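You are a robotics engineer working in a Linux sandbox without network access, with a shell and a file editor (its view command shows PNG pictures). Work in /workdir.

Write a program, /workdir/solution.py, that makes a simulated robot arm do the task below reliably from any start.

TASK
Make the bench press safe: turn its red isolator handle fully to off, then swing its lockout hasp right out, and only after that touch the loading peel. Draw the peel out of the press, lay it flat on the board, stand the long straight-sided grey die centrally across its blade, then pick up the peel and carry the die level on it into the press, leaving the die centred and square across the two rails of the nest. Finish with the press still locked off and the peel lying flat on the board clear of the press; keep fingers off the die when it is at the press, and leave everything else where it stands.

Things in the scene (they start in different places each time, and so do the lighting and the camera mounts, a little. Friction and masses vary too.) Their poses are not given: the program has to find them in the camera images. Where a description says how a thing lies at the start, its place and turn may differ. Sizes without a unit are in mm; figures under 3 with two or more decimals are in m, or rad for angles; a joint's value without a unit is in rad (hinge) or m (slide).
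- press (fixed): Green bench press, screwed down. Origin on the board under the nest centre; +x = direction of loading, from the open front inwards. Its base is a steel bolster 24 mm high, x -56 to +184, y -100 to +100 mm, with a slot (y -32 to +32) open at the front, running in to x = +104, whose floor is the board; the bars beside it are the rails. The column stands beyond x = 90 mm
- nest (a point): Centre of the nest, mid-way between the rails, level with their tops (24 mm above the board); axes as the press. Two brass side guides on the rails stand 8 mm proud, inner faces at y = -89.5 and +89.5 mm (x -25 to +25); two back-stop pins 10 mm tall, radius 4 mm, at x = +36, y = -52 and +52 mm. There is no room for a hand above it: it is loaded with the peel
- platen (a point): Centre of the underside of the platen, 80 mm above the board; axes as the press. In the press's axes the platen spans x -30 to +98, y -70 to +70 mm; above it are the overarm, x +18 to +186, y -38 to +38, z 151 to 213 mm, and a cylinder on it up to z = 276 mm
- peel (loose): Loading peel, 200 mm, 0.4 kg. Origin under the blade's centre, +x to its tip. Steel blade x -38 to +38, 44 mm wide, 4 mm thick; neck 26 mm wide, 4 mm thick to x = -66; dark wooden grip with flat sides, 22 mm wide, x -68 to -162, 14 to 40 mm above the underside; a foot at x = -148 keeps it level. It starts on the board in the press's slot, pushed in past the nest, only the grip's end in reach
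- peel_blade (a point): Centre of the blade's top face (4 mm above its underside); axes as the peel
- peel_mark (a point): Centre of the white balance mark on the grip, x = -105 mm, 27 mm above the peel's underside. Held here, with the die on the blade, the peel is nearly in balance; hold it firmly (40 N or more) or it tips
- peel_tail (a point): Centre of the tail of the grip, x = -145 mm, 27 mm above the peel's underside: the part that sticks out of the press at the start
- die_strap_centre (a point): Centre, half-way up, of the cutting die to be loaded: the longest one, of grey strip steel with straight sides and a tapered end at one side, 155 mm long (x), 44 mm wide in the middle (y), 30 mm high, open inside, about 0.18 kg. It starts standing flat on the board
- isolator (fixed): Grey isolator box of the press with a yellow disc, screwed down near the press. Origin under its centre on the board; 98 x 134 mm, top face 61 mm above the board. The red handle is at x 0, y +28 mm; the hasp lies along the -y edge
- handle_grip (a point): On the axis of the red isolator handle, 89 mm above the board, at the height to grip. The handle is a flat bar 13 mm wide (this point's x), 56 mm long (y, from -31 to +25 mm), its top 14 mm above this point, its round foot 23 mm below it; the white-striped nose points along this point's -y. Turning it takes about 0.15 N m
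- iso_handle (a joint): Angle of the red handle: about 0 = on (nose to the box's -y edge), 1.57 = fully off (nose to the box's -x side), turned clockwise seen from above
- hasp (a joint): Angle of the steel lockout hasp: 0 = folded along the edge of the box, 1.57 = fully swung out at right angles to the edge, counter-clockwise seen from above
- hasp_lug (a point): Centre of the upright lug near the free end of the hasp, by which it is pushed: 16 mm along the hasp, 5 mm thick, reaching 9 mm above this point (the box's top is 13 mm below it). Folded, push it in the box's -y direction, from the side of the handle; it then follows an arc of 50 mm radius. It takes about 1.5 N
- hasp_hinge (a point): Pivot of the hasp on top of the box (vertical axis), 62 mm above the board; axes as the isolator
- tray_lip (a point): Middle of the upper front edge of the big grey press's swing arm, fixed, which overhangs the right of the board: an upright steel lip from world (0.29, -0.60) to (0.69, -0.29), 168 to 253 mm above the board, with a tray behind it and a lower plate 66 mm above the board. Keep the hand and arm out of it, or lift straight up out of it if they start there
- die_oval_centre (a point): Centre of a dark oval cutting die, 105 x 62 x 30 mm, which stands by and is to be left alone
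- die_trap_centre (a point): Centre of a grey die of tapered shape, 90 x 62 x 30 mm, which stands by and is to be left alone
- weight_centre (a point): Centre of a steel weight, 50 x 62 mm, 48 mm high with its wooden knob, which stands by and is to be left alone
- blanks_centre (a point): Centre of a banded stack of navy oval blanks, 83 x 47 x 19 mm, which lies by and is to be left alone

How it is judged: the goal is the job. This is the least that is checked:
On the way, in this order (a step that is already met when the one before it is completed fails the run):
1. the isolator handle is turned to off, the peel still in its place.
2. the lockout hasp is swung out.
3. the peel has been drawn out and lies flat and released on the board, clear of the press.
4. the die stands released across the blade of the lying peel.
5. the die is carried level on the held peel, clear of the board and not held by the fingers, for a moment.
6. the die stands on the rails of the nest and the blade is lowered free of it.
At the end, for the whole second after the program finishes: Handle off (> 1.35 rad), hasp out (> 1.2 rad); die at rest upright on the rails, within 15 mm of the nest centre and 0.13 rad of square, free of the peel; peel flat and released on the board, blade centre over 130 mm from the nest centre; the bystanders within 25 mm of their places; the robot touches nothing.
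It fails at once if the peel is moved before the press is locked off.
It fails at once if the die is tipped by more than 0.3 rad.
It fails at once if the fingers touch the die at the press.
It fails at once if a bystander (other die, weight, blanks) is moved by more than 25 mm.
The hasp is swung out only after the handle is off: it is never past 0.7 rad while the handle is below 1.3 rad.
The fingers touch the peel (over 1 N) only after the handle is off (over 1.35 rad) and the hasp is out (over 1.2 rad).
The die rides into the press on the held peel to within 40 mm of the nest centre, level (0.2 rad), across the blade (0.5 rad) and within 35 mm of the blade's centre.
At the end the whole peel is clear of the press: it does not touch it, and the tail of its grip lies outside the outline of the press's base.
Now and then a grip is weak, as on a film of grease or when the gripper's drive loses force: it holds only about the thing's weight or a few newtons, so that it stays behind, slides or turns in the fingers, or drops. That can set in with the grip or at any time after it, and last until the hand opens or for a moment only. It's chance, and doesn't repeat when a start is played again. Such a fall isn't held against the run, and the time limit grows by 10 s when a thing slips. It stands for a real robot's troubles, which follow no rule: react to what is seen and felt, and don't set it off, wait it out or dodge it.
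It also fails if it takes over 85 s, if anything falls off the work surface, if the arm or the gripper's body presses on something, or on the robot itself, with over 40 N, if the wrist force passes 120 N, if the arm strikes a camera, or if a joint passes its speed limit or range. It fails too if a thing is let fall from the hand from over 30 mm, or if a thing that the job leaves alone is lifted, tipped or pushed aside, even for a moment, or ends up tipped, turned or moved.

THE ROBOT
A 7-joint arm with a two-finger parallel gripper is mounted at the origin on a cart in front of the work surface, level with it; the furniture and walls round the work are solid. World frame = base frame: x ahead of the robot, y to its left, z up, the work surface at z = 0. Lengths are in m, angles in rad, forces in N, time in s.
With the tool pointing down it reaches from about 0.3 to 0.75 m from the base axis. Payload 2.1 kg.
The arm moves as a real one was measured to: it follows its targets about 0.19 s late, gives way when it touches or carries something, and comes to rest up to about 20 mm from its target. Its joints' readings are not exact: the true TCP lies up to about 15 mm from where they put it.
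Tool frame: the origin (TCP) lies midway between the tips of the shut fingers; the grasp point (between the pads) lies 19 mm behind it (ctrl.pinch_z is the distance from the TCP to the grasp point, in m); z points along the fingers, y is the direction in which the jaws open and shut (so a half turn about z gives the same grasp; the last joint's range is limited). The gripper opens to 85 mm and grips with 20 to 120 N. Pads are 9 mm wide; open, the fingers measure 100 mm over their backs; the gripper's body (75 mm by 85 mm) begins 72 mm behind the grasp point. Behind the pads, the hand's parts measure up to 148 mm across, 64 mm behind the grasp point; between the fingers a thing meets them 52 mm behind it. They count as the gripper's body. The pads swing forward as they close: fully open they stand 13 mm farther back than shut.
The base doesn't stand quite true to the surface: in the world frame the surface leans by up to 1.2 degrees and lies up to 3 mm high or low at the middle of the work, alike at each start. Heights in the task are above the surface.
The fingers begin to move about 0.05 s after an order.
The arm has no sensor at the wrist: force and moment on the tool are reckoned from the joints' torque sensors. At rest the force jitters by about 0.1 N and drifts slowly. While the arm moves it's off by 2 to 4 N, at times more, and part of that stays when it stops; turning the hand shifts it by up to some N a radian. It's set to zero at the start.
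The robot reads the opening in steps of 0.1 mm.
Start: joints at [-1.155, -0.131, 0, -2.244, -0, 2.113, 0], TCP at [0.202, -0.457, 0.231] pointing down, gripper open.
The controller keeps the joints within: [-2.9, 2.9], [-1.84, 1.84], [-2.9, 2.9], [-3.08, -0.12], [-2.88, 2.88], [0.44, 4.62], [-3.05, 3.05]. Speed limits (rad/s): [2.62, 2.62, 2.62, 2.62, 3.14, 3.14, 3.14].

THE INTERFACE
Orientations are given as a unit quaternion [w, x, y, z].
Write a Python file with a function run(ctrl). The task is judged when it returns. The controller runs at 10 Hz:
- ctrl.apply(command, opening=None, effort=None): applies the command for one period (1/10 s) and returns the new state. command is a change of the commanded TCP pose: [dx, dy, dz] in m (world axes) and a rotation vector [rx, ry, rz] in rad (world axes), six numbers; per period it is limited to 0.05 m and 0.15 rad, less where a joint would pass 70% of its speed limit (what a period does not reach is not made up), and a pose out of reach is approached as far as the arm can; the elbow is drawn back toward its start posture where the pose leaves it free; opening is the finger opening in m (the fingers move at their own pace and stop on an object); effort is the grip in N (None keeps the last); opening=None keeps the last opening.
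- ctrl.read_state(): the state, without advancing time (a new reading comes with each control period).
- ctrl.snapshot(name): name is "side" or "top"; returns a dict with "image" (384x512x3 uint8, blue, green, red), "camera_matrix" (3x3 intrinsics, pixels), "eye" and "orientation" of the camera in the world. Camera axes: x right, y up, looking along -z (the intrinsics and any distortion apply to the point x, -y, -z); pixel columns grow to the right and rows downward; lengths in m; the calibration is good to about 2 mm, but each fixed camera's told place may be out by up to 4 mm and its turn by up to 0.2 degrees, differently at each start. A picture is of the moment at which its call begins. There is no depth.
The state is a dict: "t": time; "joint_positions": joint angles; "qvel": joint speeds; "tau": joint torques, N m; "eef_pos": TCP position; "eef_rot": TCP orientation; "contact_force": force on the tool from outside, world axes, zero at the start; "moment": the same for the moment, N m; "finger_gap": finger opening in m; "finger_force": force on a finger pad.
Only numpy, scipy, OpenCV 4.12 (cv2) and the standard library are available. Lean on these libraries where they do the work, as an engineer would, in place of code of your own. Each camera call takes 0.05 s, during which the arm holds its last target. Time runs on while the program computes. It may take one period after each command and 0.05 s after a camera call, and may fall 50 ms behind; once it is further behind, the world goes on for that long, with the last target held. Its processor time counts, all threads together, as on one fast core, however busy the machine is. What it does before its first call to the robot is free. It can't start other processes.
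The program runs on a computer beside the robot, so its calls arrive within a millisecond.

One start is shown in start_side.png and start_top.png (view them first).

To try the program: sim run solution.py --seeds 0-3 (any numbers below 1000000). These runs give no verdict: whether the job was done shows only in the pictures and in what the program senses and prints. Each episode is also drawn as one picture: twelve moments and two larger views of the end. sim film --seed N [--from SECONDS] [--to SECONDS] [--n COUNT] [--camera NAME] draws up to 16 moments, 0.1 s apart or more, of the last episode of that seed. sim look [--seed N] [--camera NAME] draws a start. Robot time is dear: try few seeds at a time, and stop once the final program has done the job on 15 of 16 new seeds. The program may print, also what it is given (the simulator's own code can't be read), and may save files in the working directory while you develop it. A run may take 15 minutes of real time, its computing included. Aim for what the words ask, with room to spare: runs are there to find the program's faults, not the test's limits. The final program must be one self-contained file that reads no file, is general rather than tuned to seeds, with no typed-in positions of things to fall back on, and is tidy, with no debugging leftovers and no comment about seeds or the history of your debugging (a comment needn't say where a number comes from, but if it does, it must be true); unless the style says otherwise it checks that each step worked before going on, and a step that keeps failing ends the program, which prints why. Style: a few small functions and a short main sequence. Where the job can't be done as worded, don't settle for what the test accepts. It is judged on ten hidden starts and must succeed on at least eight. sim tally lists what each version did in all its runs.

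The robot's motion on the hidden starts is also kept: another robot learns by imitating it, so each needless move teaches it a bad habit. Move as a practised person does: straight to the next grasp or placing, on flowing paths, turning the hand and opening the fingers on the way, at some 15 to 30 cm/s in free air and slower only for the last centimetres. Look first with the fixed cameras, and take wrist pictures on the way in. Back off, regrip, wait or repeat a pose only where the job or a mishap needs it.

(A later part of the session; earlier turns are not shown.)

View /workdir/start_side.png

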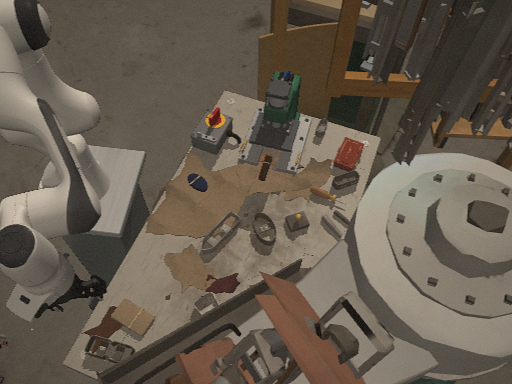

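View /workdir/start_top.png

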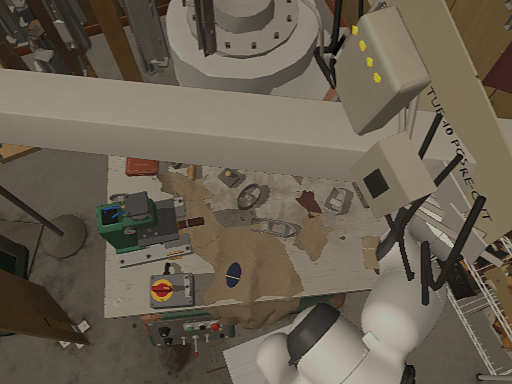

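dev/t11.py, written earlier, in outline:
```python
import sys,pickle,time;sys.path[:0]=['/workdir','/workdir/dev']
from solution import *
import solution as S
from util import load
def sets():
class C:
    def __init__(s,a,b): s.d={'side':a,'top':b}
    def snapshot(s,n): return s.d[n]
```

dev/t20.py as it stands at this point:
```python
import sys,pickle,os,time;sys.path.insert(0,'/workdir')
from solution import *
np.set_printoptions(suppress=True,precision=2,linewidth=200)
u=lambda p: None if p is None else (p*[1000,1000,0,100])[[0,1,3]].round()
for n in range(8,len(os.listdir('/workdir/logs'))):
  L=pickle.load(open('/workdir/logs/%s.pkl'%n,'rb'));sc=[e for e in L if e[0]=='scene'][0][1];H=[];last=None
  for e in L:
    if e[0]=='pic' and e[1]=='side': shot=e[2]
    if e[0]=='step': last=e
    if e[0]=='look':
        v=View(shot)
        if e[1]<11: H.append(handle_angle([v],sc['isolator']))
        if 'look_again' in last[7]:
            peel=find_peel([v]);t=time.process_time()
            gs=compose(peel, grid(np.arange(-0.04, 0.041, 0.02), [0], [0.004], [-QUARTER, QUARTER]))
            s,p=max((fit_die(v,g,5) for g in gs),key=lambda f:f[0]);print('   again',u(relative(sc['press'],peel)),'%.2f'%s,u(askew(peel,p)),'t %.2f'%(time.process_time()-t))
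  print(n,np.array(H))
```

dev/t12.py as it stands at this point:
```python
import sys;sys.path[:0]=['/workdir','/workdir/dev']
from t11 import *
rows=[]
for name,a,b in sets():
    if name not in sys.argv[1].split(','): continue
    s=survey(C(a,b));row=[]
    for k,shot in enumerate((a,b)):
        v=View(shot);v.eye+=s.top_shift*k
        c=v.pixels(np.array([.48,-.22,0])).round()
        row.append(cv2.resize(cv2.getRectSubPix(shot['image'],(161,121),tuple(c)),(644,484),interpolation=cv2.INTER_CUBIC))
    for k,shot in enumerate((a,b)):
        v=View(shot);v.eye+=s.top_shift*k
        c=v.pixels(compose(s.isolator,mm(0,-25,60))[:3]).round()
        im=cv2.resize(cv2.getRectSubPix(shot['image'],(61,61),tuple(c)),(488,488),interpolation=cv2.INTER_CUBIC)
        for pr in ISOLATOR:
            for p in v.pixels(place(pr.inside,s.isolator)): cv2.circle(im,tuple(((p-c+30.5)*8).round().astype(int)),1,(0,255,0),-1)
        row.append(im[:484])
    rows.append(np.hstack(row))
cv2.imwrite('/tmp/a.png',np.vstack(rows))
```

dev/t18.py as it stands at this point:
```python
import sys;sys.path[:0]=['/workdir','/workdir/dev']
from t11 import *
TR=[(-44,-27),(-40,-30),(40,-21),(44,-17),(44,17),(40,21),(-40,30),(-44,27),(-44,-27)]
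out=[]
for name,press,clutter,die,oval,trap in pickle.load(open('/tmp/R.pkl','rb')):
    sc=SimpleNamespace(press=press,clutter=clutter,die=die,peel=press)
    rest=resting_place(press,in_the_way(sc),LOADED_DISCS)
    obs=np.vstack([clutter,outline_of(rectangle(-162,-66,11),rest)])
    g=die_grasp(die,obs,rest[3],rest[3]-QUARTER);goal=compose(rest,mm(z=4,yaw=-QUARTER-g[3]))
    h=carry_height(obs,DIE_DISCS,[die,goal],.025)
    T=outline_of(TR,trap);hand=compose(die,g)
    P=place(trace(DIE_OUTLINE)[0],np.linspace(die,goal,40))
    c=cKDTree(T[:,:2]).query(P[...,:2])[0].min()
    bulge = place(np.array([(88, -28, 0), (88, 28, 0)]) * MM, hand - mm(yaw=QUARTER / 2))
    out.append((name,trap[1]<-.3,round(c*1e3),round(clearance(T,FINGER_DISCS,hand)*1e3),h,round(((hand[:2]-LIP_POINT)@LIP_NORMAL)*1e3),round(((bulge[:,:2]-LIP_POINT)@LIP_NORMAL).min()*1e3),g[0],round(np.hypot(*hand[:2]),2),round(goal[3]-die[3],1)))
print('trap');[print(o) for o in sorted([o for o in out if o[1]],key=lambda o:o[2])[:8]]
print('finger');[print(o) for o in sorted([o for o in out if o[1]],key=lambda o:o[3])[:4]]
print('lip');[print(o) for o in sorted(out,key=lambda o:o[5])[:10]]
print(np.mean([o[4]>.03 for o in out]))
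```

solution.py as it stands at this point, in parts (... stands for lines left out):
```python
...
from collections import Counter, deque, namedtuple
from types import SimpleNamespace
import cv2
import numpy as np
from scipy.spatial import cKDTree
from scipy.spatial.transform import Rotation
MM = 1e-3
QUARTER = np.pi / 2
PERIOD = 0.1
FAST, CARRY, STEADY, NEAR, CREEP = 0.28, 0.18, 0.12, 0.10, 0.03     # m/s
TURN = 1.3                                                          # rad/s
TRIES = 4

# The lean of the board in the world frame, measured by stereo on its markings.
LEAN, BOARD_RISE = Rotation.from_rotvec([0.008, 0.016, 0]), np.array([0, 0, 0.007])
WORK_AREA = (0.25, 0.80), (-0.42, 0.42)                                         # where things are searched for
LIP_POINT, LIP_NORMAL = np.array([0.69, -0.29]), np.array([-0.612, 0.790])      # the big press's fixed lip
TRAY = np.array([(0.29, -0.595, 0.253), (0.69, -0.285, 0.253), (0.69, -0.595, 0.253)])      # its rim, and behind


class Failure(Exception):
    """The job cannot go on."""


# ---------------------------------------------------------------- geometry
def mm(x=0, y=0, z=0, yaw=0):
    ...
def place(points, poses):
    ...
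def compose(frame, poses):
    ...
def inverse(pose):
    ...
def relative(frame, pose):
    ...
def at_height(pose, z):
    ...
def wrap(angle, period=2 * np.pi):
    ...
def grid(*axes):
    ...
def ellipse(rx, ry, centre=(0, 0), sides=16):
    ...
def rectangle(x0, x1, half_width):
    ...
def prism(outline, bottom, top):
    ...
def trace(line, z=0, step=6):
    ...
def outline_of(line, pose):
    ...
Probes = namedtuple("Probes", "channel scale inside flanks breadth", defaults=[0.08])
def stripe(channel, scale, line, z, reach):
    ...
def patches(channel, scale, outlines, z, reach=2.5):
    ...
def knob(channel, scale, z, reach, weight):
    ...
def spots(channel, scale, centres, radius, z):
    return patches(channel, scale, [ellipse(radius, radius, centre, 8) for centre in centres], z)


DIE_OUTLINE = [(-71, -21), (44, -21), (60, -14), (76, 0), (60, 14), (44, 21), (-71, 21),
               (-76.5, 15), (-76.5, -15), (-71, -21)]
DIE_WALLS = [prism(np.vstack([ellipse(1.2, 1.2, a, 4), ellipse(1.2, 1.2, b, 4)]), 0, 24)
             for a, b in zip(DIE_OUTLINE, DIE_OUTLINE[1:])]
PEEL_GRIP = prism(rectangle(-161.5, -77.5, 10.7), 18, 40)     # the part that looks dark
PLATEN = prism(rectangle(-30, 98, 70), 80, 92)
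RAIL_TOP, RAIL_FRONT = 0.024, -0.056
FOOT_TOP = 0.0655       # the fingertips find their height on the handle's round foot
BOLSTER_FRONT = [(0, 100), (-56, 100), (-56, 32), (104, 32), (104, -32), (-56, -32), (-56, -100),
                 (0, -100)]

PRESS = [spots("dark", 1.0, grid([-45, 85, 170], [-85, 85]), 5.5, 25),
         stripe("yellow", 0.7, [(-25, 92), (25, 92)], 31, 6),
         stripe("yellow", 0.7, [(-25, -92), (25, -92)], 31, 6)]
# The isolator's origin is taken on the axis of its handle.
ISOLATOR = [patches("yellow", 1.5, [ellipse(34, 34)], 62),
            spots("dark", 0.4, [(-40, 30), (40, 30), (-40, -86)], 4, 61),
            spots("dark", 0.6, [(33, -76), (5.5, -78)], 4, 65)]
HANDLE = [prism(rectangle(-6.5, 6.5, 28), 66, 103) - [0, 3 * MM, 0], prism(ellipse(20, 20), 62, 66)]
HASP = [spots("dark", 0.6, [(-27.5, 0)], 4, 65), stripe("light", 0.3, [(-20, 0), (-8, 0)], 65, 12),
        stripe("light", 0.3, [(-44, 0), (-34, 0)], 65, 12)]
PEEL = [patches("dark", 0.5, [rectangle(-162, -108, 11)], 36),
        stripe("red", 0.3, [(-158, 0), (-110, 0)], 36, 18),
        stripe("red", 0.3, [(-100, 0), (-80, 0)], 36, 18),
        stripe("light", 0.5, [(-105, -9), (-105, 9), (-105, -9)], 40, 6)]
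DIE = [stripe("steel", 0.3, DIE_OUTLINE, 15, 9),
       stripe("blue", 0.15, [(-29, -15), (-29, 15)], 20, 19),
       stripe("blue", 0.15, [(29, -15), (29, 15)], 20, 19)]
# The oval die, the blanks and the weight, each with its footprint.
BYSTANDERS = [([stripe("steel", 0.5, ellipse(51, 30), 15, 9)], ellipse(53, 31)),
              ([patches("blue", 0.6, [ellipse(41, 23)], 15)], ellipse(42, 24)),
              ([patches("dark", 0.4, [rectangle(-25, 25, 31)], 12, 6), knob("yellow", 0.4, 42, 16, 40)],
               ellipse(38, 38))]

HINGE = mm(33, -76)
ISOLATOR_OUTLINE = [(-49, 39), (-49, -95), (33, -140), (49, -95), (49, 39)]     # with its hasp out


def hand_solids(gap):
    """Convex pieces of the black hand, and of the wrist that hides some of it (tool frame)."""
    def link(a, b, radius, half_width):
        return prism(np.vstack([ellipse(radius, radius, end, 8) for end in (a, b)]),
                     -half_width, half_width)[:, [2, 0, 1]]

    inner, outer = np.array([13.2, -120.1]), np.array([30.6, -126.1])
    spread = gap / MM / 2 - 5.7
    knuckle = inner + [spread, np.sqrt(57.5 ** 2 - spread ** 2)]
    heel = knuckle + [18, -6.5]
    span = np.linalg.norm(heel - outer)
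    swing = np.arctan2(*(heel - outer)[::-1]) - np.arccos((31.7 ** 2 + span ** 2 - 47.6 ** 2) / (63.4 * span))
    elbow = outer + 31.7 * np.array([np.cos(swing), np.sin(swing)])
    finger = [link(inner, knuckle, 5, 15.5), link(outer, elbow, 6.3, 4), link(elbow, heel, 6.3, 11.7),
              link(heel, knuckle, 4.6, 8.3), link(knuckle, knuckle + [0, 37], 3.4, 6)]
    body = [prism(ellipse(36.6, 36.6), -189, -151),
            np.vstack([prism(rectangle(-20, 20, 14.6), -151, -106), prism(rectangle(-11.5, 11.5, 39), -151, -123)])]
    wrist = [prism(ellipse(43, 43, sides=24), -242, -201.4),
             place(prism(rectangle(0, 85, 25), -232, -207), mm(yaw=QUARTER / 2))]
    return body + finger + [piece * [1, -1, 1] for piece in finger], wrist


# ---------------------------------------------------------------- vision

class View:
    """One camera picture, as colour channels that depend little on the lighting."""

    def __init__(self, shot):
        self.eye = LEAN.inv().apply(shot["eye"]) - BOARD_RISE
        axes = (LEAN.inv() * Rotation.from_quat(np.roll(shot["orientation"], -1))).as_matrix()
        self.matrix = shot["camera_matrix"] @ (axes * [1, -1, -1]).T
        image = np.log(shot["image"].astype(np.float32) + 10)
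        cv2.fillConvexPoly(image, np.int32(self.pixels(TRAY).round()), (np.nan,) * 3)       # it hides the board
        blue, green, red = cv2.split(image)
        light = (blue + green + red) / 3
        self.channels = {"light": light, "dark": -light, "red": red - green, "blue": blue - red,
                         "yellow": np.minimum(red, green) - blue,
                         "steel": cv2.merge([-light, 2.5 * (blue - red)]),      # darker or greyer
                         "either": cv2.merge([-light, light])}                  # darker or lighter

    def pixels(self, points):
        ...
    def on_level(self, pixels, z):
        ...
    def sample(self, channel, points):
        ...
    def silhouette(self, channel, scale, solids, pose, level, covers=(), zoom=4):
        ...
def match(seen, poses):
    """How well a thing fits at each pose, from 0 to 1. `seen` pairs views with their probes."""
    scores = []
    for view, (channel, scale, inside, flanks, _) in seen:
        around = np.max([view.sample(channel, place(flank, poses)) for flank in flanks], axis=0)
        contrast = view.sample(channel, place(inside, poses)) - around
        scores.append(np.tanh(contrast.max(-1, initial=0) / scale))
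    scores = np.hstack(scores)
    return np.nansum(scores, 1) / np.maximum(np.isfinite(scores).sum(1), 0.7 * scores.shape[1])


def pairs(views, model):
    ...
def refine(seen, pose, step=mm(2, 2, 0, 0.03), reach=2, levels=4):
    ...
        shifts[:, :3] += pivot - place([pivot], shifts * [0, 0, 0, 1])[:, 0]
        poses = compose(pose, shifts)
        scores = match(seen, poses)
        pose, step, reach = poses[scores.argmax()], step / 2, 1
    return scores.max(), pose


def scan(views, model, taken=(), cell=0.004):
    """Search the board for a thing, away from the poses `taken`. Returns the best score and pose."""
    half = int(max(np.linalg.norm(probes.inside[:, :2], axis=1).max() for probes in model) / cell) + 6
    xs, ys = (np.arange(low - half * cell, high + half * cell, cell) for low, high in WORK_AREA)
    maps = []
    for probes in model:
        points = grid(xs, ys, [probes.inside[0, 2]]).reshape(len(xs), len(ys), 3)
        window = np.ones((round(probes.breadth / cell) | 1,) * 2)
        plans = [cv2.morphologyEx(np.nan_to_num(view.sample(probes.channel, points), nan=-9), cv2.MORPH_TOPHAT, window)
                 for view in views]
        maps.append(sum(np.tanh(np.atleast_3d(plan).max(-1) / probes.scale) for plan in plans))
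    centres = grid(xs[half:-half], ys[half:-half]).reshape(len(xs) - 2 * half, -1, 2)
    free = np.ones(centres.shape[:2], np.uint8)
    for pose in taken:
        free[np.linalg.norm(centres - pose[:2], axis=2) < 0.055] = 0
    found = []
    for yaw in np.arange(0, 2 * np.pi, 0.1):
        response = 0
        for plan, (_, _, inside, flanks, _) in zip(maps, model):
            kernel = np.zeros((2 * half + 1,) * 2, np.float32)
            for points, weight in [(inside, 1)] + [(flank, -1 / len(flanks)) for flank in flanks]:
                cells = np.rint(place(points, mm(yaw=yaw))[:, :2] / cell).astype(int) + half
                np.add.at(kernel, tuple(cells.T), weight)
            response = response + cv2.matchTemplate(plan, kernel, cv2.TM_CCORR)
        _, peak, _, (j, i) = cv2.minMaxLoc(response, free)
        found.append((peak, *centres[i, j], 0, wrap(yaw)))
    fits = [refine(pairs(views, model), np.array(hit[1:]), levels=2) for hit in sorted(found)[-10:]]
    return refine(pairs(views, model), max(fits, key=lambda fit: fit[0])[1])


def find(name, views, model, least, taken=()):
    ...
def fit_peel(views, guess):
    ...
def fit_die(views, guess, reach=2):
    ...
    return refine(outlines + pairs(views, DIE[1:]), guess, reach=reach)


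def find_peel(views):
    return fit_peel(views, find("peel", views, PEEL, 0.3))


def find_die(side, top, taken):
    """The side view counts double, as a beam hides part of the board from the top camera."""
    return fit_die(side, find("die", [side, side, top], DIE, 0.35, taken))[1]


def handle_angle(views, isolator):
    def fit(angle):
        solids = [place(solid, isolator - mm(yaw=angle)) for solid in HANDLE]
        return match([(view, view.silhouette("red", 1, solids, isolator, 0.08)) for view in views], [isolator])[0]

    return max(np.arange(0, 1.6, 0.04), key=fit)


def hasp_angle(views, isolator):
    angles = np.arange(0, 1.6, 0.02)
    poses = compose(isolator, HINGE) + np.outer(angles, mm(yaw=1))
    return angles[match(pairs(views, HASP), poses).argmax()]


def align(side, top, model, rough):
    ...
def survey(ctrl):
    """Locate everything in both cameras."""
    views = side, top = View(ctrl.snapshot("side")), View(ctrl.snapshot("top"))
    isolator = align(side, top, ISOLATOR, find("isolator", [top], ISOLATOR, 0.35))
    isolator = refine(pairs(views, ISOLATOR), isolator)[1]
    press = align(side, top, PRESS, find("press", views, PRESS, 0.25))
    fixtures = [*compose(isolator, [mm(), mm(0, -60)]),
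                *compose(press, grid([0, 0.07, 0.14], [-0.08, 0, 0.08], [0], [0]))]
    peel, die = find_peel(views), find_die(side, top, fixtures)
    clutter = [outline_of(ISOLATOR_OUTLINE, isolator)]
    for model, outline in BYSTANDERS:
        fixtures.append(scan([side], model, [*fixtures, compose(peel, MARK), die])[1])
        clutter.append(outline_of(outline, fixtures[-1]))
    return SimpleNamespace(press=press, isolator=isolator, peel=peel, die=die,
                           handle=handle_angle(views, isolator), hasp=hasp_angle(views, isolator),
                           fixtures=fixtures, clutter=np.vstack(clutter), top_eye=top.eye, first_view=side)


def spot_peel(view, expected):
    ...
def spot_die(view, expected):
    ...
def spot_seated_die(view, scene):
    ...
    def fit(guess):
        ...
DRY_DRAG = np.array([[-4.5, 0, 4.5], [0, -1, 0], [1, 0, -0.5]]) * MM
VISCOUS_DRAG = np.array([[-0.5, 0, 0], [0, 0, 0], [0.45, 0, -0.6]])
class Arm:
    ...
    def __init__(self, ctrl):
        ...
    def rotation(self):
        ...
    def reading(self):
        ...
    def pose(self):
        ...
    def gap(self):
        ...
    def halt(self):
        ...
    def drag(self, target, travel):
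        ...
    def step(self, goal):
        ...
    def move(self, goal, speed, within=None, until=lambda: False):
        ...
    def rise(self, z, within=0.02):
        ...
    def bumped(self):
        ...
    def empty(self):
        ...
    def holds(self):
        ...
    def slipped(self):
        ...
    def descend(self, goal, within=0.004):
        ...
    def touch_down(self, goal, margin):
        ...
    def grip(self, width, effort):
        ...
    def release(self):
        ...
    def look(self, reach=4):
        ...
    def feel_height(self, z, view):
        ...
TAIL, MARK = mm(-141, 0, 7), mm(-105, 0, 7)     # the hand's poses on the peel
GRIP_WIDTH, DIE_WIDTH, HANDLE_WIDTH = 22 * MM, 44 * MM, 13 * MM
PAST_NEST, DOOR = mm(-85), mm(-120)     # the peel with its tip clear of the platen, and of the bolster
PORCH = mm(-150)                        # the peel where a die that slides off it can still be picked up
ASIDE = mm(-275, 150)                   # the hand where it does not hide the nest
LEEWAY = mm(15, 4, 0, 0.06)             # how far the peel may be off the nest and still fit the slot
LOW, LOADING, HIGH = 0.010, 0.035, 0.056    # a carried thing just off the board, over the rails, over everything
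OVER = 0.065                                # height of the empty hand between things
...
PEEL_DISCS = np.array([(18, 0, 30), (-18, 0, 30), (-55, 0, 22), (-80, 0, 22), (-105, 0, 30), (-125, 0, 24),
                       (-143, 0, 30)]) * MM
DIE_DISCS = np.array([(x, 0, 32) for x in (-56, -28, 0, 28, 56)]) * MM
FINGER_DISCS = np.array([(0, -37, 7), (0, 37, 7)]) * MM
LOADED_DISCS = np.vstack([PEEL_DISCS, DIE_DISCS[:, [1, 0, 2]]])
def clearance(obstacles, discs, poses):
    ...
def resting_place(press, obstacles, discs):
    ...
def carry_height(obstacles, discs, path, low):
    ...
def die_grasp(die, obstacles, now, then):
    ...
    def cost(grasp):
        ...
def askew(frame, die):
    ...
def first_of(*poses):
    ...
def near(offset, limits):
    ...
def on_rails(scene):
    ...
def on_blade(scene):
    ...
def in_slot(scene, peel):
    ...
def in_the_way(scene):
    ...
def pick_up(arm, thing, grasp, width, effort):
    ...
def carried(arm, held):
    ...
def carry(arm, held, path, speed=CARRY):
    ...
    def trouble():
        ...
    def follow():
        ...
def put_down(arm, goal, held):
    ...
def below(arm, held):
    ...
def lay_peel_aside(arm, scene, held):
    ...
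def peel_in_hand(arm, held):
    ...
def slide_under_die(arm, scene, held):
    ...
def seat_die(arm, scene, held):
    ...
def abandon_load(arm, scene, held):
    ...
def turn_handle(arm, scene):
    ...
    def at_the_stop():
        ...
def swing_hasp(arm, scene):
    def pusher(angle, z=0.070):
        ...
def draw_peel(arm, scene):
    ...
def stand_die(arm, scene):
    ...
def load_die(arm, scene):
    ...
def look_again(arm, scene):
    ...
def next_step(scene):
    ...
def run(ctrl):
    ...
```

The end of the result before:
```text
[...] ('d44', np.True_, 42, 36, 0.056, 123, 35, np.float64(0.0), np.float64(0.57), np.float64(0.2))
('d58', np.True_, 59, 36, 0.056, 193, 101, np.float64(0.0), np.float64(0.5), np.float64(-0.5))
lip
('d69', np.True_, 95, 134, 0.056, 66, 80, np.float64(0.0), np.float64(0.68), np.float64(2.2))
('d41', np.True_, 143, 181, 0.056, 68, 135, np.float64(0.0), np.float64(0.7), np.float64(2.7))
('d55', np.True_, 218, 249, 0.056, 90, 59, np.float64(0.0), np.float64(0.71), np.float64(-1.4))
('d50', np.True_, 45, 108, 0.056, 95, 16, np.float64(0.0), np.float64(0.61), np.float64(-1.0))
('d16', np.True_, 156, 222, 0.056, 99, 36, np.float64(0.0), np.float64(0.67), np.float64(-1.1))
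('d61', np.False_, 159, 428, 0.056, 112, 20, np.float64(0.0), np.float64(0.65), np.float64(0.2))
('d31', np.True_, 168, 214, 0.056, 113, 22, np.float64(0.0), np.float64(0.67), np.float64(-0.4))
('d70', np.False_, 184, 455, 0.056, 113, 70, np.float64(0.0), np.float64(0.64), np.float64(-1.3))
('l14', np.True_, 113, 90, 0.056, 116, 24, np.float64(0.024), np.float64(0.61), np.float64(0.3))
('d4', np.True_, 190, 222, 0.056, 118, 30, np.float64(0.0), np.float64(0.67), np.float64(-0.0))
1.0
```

```bash
cd /workdir && python3 - <<'E'
s=open('solution.py').read()
def rep(a,b):
    global s
    assert s.count(a)==1,a
    s=s.replace(a,b)
rep('''LIP_POINT, LIP_NORMAL = np.array([0.69, -0.29]), np.array([-0.612, 0.790])      # the big press's fixed lip
TRAY = np.array([(0.29, -0.595, 0.253), (0.69, -0.285, 0.253), (0.69, -0.595, 0.253)])      # its rim, and behind
''','''LIP_POINT, LIP_NORMAL = np.array([0.69, -0.29]), np.array([-0.612, 0.790])      # the big press's fixed lip
TRAY = np.array([(0.29, -0.595, 0.253), (0.69, -0.285, 0.253), (0.69, -0.595, 0.253)])      # and the tray behind it
''')
rep('''# The oval die, the blanks and the weight, each with its footprint.
BYSTANDERS = [([stripe("steel", 0.5, ellipse(51, 30), 15, 9)], ellipse(53, 31)),
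              ([patches("blue", 0.6, [ellipse(41, 23)], 15)], ellipse(42, 24)),
''','''OVAL = [stripe("steel", 0.5, ellipse(51, 30), 15, 9)]
# The blanks and the weight, each with its footprint.
BYSTANDERS = [([patches("blue", 0.6, [ellipse(41, 23)], 15)], ellipse(42, 24)),
''')
rep('''    """One camera picture, as colour channels that depend little on the lighting."""
''','''    """One camera picture, as colour channels that depend little on the lighting.

    Where the big press's tray hides the board, the channels are NaN.
    """
''')
rep('''(np.nan,) * 3)       # it hides the board
''','''(np.nan,) * 3)
''')
rep('''    """How well a thing fits at each pose, from 0 to 1. `seen` pairs views with their probes."""
''','''    """How well a thing fits at each pose, from 0 to 1. `seen` pairs views with their probes.

    Up to 30% of the probes may be hidden without counting against the fit.
    """
''')
rep('''        plans = [cv2.morphologyEx(np.nan_to_num(view.sample(probes.channel, points), nan=-9), cv2.MORPH_TOPHAT, window)
                 for view in views]
''','''        plans = [np.nan_to_num(view.sample(probes.channel, points), nan=-9) for view in views]
        plans = [cv2.morphologyEx(plan, cv2.MORPH_TOPHAT, window) for plan in plans]
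''')
rep('''def find_die(side, top, taken):
    """The side view counts double, as a beam hides part of the board from the top camera."""
    return fit_die(side, find("die", [side, side, top], DIE, 0.35, taken))[1]
''','''def find_die(side, top, taken):
    """The side view counts double, as a beam hides part of the board from the top camera."""
    views = side, side, top
    return fit_die(views, find("die", views, DIE, 0.3, taken))[1]


def find_oval(views, taken):
    """The oval die looks much like the long one: if both fit best in one place, the better pairing wins."""
    (oval_score, oval), (die_score, die) = scan(views, OVAL, taken), scan(views, DIE, taken)
    if np.linalg.norm((oval - die)[:2]) > 0.07:
        return oval
    other_score, other = scan(views, OVAL, [*taken, die])
    return oval if oval_score + scan(views, DIE, [*taken, oval])[0] > die_score + other_score else other
''')
rep('''    peel, die = find_peel(views), find_die(side, top, fixtures)
    clutter = [outline_of(ISOLATOR_OUTLINE, isolator)]
''','''    fixtures.append(find_oval(views, fixtures))
    clutter = [outline_of(ISOLATOR_OUTLINE, isolator), outline_of(ellipse(53, 31), fixtures[-1])]
    peel, die = find_peel(views), find_die(side, top, fixtures)
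''')
open('solution.py','w').write(s)
E
cat > dev/t19.py <<'E'
import sys;sys.path[:0]=['/workdir','/workdir/dev']
from t11 import *
import v15 as O
from multiprocessing import Pool
R={r[0]:r for r in pickle.load(open('/tmp/R.pkl','rb'))}
O.find_die=lambda side,top,taken:O.fit_die(side,O.scan([side,side,top],O.DIE,taken)[1])[1]
def job(x):
    name,a,b=x;cv2.setNumThreads(1)
    t=time.process_time();o=O.survey(C(a,b));t1=time.process_time();s=survey(C(a,b));t2=time.process_time()
    d=lambda p,q:1e3*np.linalg.norm((p-q)[:2])
    return name,np.array([d(s.die,R[name][3]),d(s.fixtures[11],R[name][4]),d(s.press,o.press),d(s.isolator,o.isolator),d(s.peel,o.peel),d(s.fixtures[12],o.fixtures[12]),d(s.fixtures[13],o.fixtures[13]),s.handle-o.handle,s.hasp-o.hasp,t1-t,t2-t1])
with Pool(4) as p: Q=p.map(job,list(sets()))
for n,q in Q:
    if q[:9].max()>1: print(n,q)
print(np.mean([q for n,q in Q],0),np.max([q for n,q in Q],0))
E
OMP_NUM_THREADS=1 python3 dev/t19.py; python3 -m pyflakes solution.py 2>/dev/null; awk 'length>120' solution.py
```

```text
d2 [  0.     0.     0.     0.     0.     0.   322.31   0.     0.     1.11   1.27]
d26 [0.   0.   0.   0.   0.   0.   1.17 0.   0.   1.16 1.4 ]
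d31 [  0.     0.     0.     0.     0.     0.   332.25   0.     0.     1.17   1.4 ]
d33 [  0.     0.     0.     0.     0.     0.   228.42   0.     0.     1.14   1.39]
d36 [  0.     0.     0.     0.     0.     0.   214.22   0.     0.     1.15   1.39]
d39 [  0.     0.     0.     0.     0.     0.   427.47   0.     0.     1.14   1.4 ]
d45 [  0.     0.     0.     0.     0.     0.   230.65   0.     0.     1.16   1.39]
d48 [  0.     0.     0.     0.     0.     0.   210.03   0.     0.     1.14   1.37]
d49 [0.   0.   0.   0.   0.   0.   1.1  0.   0.   1.16 1.41]
d55 [  0.     0.     0.     0.     0.     0.   233.99   0.     0.     1.15   1.65]
d59 [  0.     0.     0.     0.     0.     0.   294.06   0.     0.     1.15   1.4 ]
d60 [  0.     0.     0.     0.     0.     0.   347.35   0.     0.     1.19   1.38]
d61 [0.   0.   0.   0.   0.   0.   2.17 0.   0.   1.05 1.39]
d67 [  0.     0.     0.     0.     0.     0.   225.78   0.     0.     1.17   1.43]
d70 [  0.     0.     0.     0.     0.     0.   198.74   0.     0.     1.17   1.41]
[ 0.    0.    0.    0.    0.    0.   41.4   0.    0.    1.14  1.38] [  0.     0.     0.     0.     0.     0.   427.47   0.     0.     1.19   1.65]
```

```bash
cd /workdir && cat > dev/t20.py <<'E'
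import sys;sys.path[:0]=['/workdir','/workdir/dev']
from t11 import *
import v15 as O
from multiprocessing import Pool
O.find_die=lambda side,top,taken:O.fit_die(side,O.scan([side,side,top],O.DIE,taken)[1])[1]
def job(x):
    name,a,b=x;cv2.setNumThreads(1)
    o=O.survey(C(a,b));s=survey(C(a,b));side=View(a);m=pairs([side],BYSTANDERS[1][0]);mb=pairs([side],BYSTANDERS[0][0])
    return name,u(o.fixtures[13]),u(s.fixtures[13]),match(m,[o.fixtures[13],s.fixtures[13]]),u(s.fixtures[12]),match(mb,[s.fixtures[12]])
with Pool(4) as p:
    for r in p.map(job,list(sets())): print(*r)
E
OMP_NUM_THREADS=1 python3 dev/t20.py
```

```text
d0 [675. -34. 196.] [675. -34. 196.] [0.68 0.68] [ 378.   83. -275.] [0.61]
d1 [ 736.    6. -213.] [ 736.    6. -213.] [0.72 0.72] [419. -14. -18.] [0.74]
d2 [ 687.   14. -287.] [ 712. -307.   58.] [0.63 0.19] [ 380.   40. -122.] [0.77]
d3 [ 707.   -5. -294.] [ 707.   -5. -294.] [0.71 0.71] [ 393.   42. -115.] [0.8]
d4 [711. -18.  98.] [711. -18.  98.] [0.7 0.7] [398.  56. -43.] [0.47]
d5 [719.  -0. -92.] [719.  -0. -92.] [0.72 0.72] [ 402.   49. -225.] [0.66]
d6 [ 726.   -7. -274.] [ 726.   -7. -274.] [0.71 0.71] [399.  45. 136.] [0.75]
d7 [707.   8. 191.] [707.   8. 191.] [0.62 0.62] [391.  86.   2.] [0.55]
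d8 [ 735.    3. -114.] [ 735.    3. -114.] [0.63 0.63] [405.  45.  57.] [0.47]
d9 [704.   4. 107.] [704.   4. 107.] [0.64 0.64] [ 400.   49. -284.] [0.51]
d10 [ 722.  -36. -223.] [ 722.  -36. -223.] [0.67 0.67] [418.  75. -68.] [0.42]
d11 [677. -10. -62.] [677. -10. -62.] [0.63 0.63] [ 357.   55. -296.] [0.49]
d12 [683.  41. 119.] [683.  41. 119.] [0.57 0.57] [358.  69. -93.] [0.75]
d13 [709.  -2.  73.] [709.  -2.  73.] [0.71 0.71] [396.  42.   6.] [0.57]
d14 [714. -28. 258.] [714. -28. 258.] [0.74 0.74] [402.  85. -26.] [0.68]
d15 [702.  18.  75.] [702.  18.  75.] [0.67 0.67] [ 399.  110. -288.] [0.62]
d16 [ 706.  -21. -111.] [ 706.  -21. -111.] [0.72 0.72] [ 415.   54. -115.] [0.73]
d17 [732.  -3. -55.] [732.  -3. -55.] [0.71 0.71] [ 416.   58. -141.] [0.73]
d18 [ 683.  -32. -138.] [ 683.  -32. -138.] [0.69 0.69] [378.  90. 121.] [0.77]
d19 [689.   5. 102.] [689.   5. 102.] [0.67 0.67] [378. 103.  46.] [0.6]
d20 [723.  -6. 122.] [723.  -6. 122.] [0.68 0.68] [416.  73. 186.] [0.74]
d21 [691. -14. 316.] [691. -14. 316.] [0.64 0.64] [ 357.  101. -240.] [0.63]
d22 [ 730.   15. -203.] [ 730.   15. -203.] [0.68 0.68] [ 391.   33. -240.] [0.64]
d23 [ 697.  -18. -123.] [ 697.  -18. -123.] [0.73 0.73] [393.  57. 245.] [0.68]
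d24 [ 745.   15. -152.] [ 745.   15. -152.] [0.64 0.64] [ 431.   14. -231.] [0.47]
d25 [ 706.   28. -183.] [ 706.   28. -183.] [0.56 0.56] [395.  97. 160.] [0.72]
d26 [ 723.   17. -213.] [ 722.   16. -199.] [0.67 0.65] [408.  21. 214.] [0.81]
d27 [ 719.    7. -110.] [719.   6. 202.] [0.64 0.64] [ 405.   55. -201.] [0.56]
d28 [ 702.   -0. -242.] [ 702.   -0. -242.] [0.65 0.65] [388.  11. 244.] [0.64]
d29 [670.   8. -79.] [670.   8. -79.] [0.65 0.65] [357. 102. 139.] [0.5]
d30 [ 708.   25. -193.] [ 708.   25. -193.] [0.58 0.58] [ 382.   37. -145.] [0.75]
d31 [ 667.   30. -209.] [ 705. -300. -261.] [0.58 0.18] [351. 116. -84.] [0.52]
d32 [717. -25. 284.] [717. -25. 284.] [0.63 0.63] [417.  68. 267.] [0.55]
d33 [676.   3. -33.] [ 708. -223.  -55.] [0.61 0.22] [ 374.   49. -224.] [0.49]
d34 [707. -19. 120.] [707. -19. 120.] [0.69 0.69] [403.  42. 162.] [0.54]
d35 [725.  17.  13.] [725.  17.  13.] [0.63 0.63] [ 416.   54. -180.] [0.51]
d36 [ 702.    1. -305.] [ 710. -214.  249.] [0.62 0.28] [401.  65. 158.] [0.55]
d37 [663. -54.  56.] [663. -54.  56.] [0.71 0.71] [386.  53. -87.] [0.55]
d38 [713. -28. 247.] [713. -28. 247.] [0.76 0.76] [399.  39. -59.] [0.74]
d39 [710.   4.  78.] [ 708. -423. -253.] [0.59 0.07] [380.  28. 226.] [0.77]
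d40 [739.   9. 279.] [739.   9. 279.] [0.66 0.66] [417.  53.  -4.] [0.45]
d41 [ 691.  -51. -149.] [ 691.  -51. -149.] [0.66 0.66] [393.  76.  79.] [0.53]
d42 [697. -10. 283.] [697. -10. 283.] [0.7 0.7] [375. 113. 112.] [0.71]
d43 [ 720.   10. -133.] [ 720.   10. -133.] [0.69 0.69] [ 414.   38. -216.] [0.71]
d44 [ 696.   22. -105.] [ 696.   22. -105.] [0.61 0.61] [381.  72. 241.] [0.76]
d45 [ 721.   12. -272.] [ 705. -218.  266.] [0.66 0.26] [ 415.    1. -245.] [0.76]
d46 [ 722.    2. -211.] [ 722.    2. -211.] [0.68 0.68] [394.  37. 213.] [0.75]
d47 [686. -27.  19.] [686. -27.  19.] [0.73 0.73] [ 366.   63. -123.] [0.76]
d48 [715.  -3.  97.] [ 714. -213.  -58.] [0.69 0.28] [ 412.   23. -184.] [0.61]
d49 [ 691.   20. -275.] [692.  20. 188.] [0.68 0.58] [374.  26.  42.] [0.65]
d50 [675. -53. -42.] [675. -53. -42.] [0.63 0.63] [396.  86.  84.] [0.5]
d51 [ 695.   -9. -152.] [ 695.   -9. -152.] [0.71 0.71] [365.  46. 316.] [0.65]
d52 [ 687.  -14. -107.] [ 687.  -14. -107.] [0.57 0.57] [ 368.   68. -198.] [0.56]
d53 [719.  -6. 103.] [719.  -6. 103.] [0.61 0.61] [392.  70. 204.] [0.46]
d54 [ 694.  -54. -232.] [ 694.  -54. -232.] [0.72 0.72] [ 394.   61. -306.] [0.52]
d55 [481. 135. 299.] [ 652.  -26. -125.] [0.55 0.69] [353.  76. -52.] [0.71]
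d56 [ 689.  -30. -293.] [ 689.  -30. -293.] [0.67 0.67] [380.  24. -63.] [0.59]
d57 [ 711.   14. -288.] [711.  15.  26.] [0.67 0.67] [ 407.   32. -142.] [0.64]
d58 [712. -36. 155.] [712. -36. 155.] [0.71 0.71] [410.  44. 224.] [0.75]
d59 [734. -13. 261.] [ 710. -306.   59.] [0.57 0.19] [422.  63. -45.] [0.49]
d60 [689.  29. 133.] [ 717. -317. -258.] [0.54 0.19] [398.  73. -62.] [0.52]
d61 [723.   8. 202.] [725.   6. 195.] [0.66 0.66] [ 422.   49. -145.] [0.72]
d62 [736. -21. 235.] [736. -21. 235.] [0.71 0.71] [429.  55. 198.] [0.74]
d63 [715.  13.  75.] [715.  13.  75.] [0.67 0.67] [420.   7. -90.] [0.57]
d64 [ 703.  -24. -105.] [ 703.  -24. -105.] [0.75 0.75] [400.  93. -49.] [0.68]
d65 [734. -11. -53.] [734. -11. -53.] [0.74 0.74] [430.  -3.  57.] [0.63]
d66 [668. -26. -46.] [668. -26. -46.] [0.7 0.7] [ 354.   78. -115.] [0.73]
d67 [731.   6. 125.] [ 710. -219.  -58.] [0.61 0.25] [418.  47.  89.] [0.57]
d68 [717. -57. -74.] [717. -57. -74.] [0.72 0.72] [388.  31. -98.] [0.51]
d69 [ 728.   17. -317.] [ 728.   17. -317.] [0.71 0.71] [406.  63. -43.] [0.67]
d70 [719. -17. 164.] [ 711. -216.  251.] [0.69 0.28] [ 400.   52. -181.] [0.78]
d71 [ 704.  -44. -132.] [ 704.  -44. -132.] [0.75 0.75] [413.  74. 213.] [0.76]
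l12 [700.  -8.  -1.] [700.  -8.  -1.] [0.56 0.56] [371.  59. -12.] [0.46]
l13 [ 659.  -54. -161.] [ 659.  -54. -161.] [0.7 0.7] [376.  61. 148.] [0.73]
l14 [707. -59. 228.] [707. -59. 228.] [0.77 0.77] [391.  76. 156.] [0.76]
l15 [702.   7. 108.] [702.   7. 108.] [0.67 0.67] [ 386.   51. -230.] [0.71]
l16 [ 680.  -37. -260.] [ 680.  -37. -260.] [0.72 0.72] [ 365.   79. -102.] [0.75]
l17 [738. -65. -42.] [738. -65. -46.] [0.71 0.71] [427.   1.  76.] [0.49]
l18 [713.  -7. 206.] [713.  -7. 206.] [0.73 0.73] [ 386.  103. -195.] [0.7]
```

```bash
cd /workdir && python3 - <<'E'
s=open('solution.py').read()
def rep(a,b):
    global s
    assert s.count(a)==1,a
    s=s.replace(a,b)
rep('''        window = np.ones((round(probes.breadth / cell) | 1,) * 2)
        plans = [np.nan_to_num(view.sample(probes.channel, points), nan=-9) for view in views]
        plans = [cv2.morphologyEx(plan, cv2.MORPH_TOPHAT, window) for plan in plans]
        maps.append(sum(np.tanh(np.atleast_3d(plan).max(-1) / probes.scale) for plan in plans))
''','''        plans = [top_hat(view.sample(probes.channel, points), round(probes.breadth / cell)) for view in views]
        maps.append(sum(np.tanh(plan / probes.scale) for plan in plans))
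''')
rep('''def scan(views, model, taken=(), cell=0.004):
''','''def top_hat(plan, breadth):
    """How far narrow features rise above their surroundings. Hidden cells play no part."""
    ground = cv2.morphologyEx(np.nan_to_num(plan, nan=np.inf), cv2.MORPH_OPEN, np.ones((breadth | 1,) * 2))
    return np.nan_to_num(plan - np.atleast_3d(ground)).max(-1)


def scan(views, model, taken=(), cell=0.004):
''')
open('solution.py','w').write(s)
E
OMP_NUM_THREADS=1 python3 -W error::RuntimeWarning dev/t19.py;  OMP_NUM_THREADS=1 python3 dev/t11.py | cut -c1-110 | sort -t'[' -k2.16 | head -0; OMP_NUM_THREADS=1 python3 dev/t11.py | cut -c1-120 | egrep 'd41|d55|d69|d32|d59|l12|cannot'
```

```text
d55 [  0.64   0.     0.     0.     0.     0.   233.99   0.     0.     1.17   1.67]
d70 [1.08 0.   0.   0.   0.   0.   0.   0.   0.   1.12 1.37]
[0.04 0.   0.   0.   0.   0.   2.96 0.   0.   1.13 1.38] [  1.08   0.06   0.     0.     0.     0.   233.99   0.     0.     1.19   1.67]
d32 [0.6  0.51 0.37 0.54 0.68 0.53 0.55 0.63] die [ 436. -222.  270.] sil 0.56 0.60 h 0.12 0.14 peel [44.  5.  1.] press
d41 [0.65 0.5  0.68 0.35 0.35 0.32 0.59 0.36 0.53 0.66] die [ 667. -222. -282.] sil 0.48 0.22 h 0.08 0.04 peel [46. -3. 
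d55 [0.66 0.58 0.72 0.37 0.32 0.28 0.68 0.32 0.71 0.69] die [ 691. -175. -173.] sil 0.48 0.03 h 0.00 0.02 peel [56. -0. 
d59 [0.64 0.46 0.53 0.42 0.59 0.44 0.49 0.57] die [ 640. -105.  235.] sil 0.51 0.35 h 0.00 0.06 peel [47.  4. -2.] press
d69 [0.67 0.62 0.78 0.63 0.69 0.5  0.67 0.71] die [ 626. -256.   98.] sil 0.32 0.64 h 0.04 0.18 peel [45.  0.  2.] press
l12 [0.67 0.46 0.58 0.37 0.55 0.44 0.46 0.56] die [ 639. -139. -128.] sil 0.52 0.21 h 0.00 0.02 peel [51. -1.  0.] press
```

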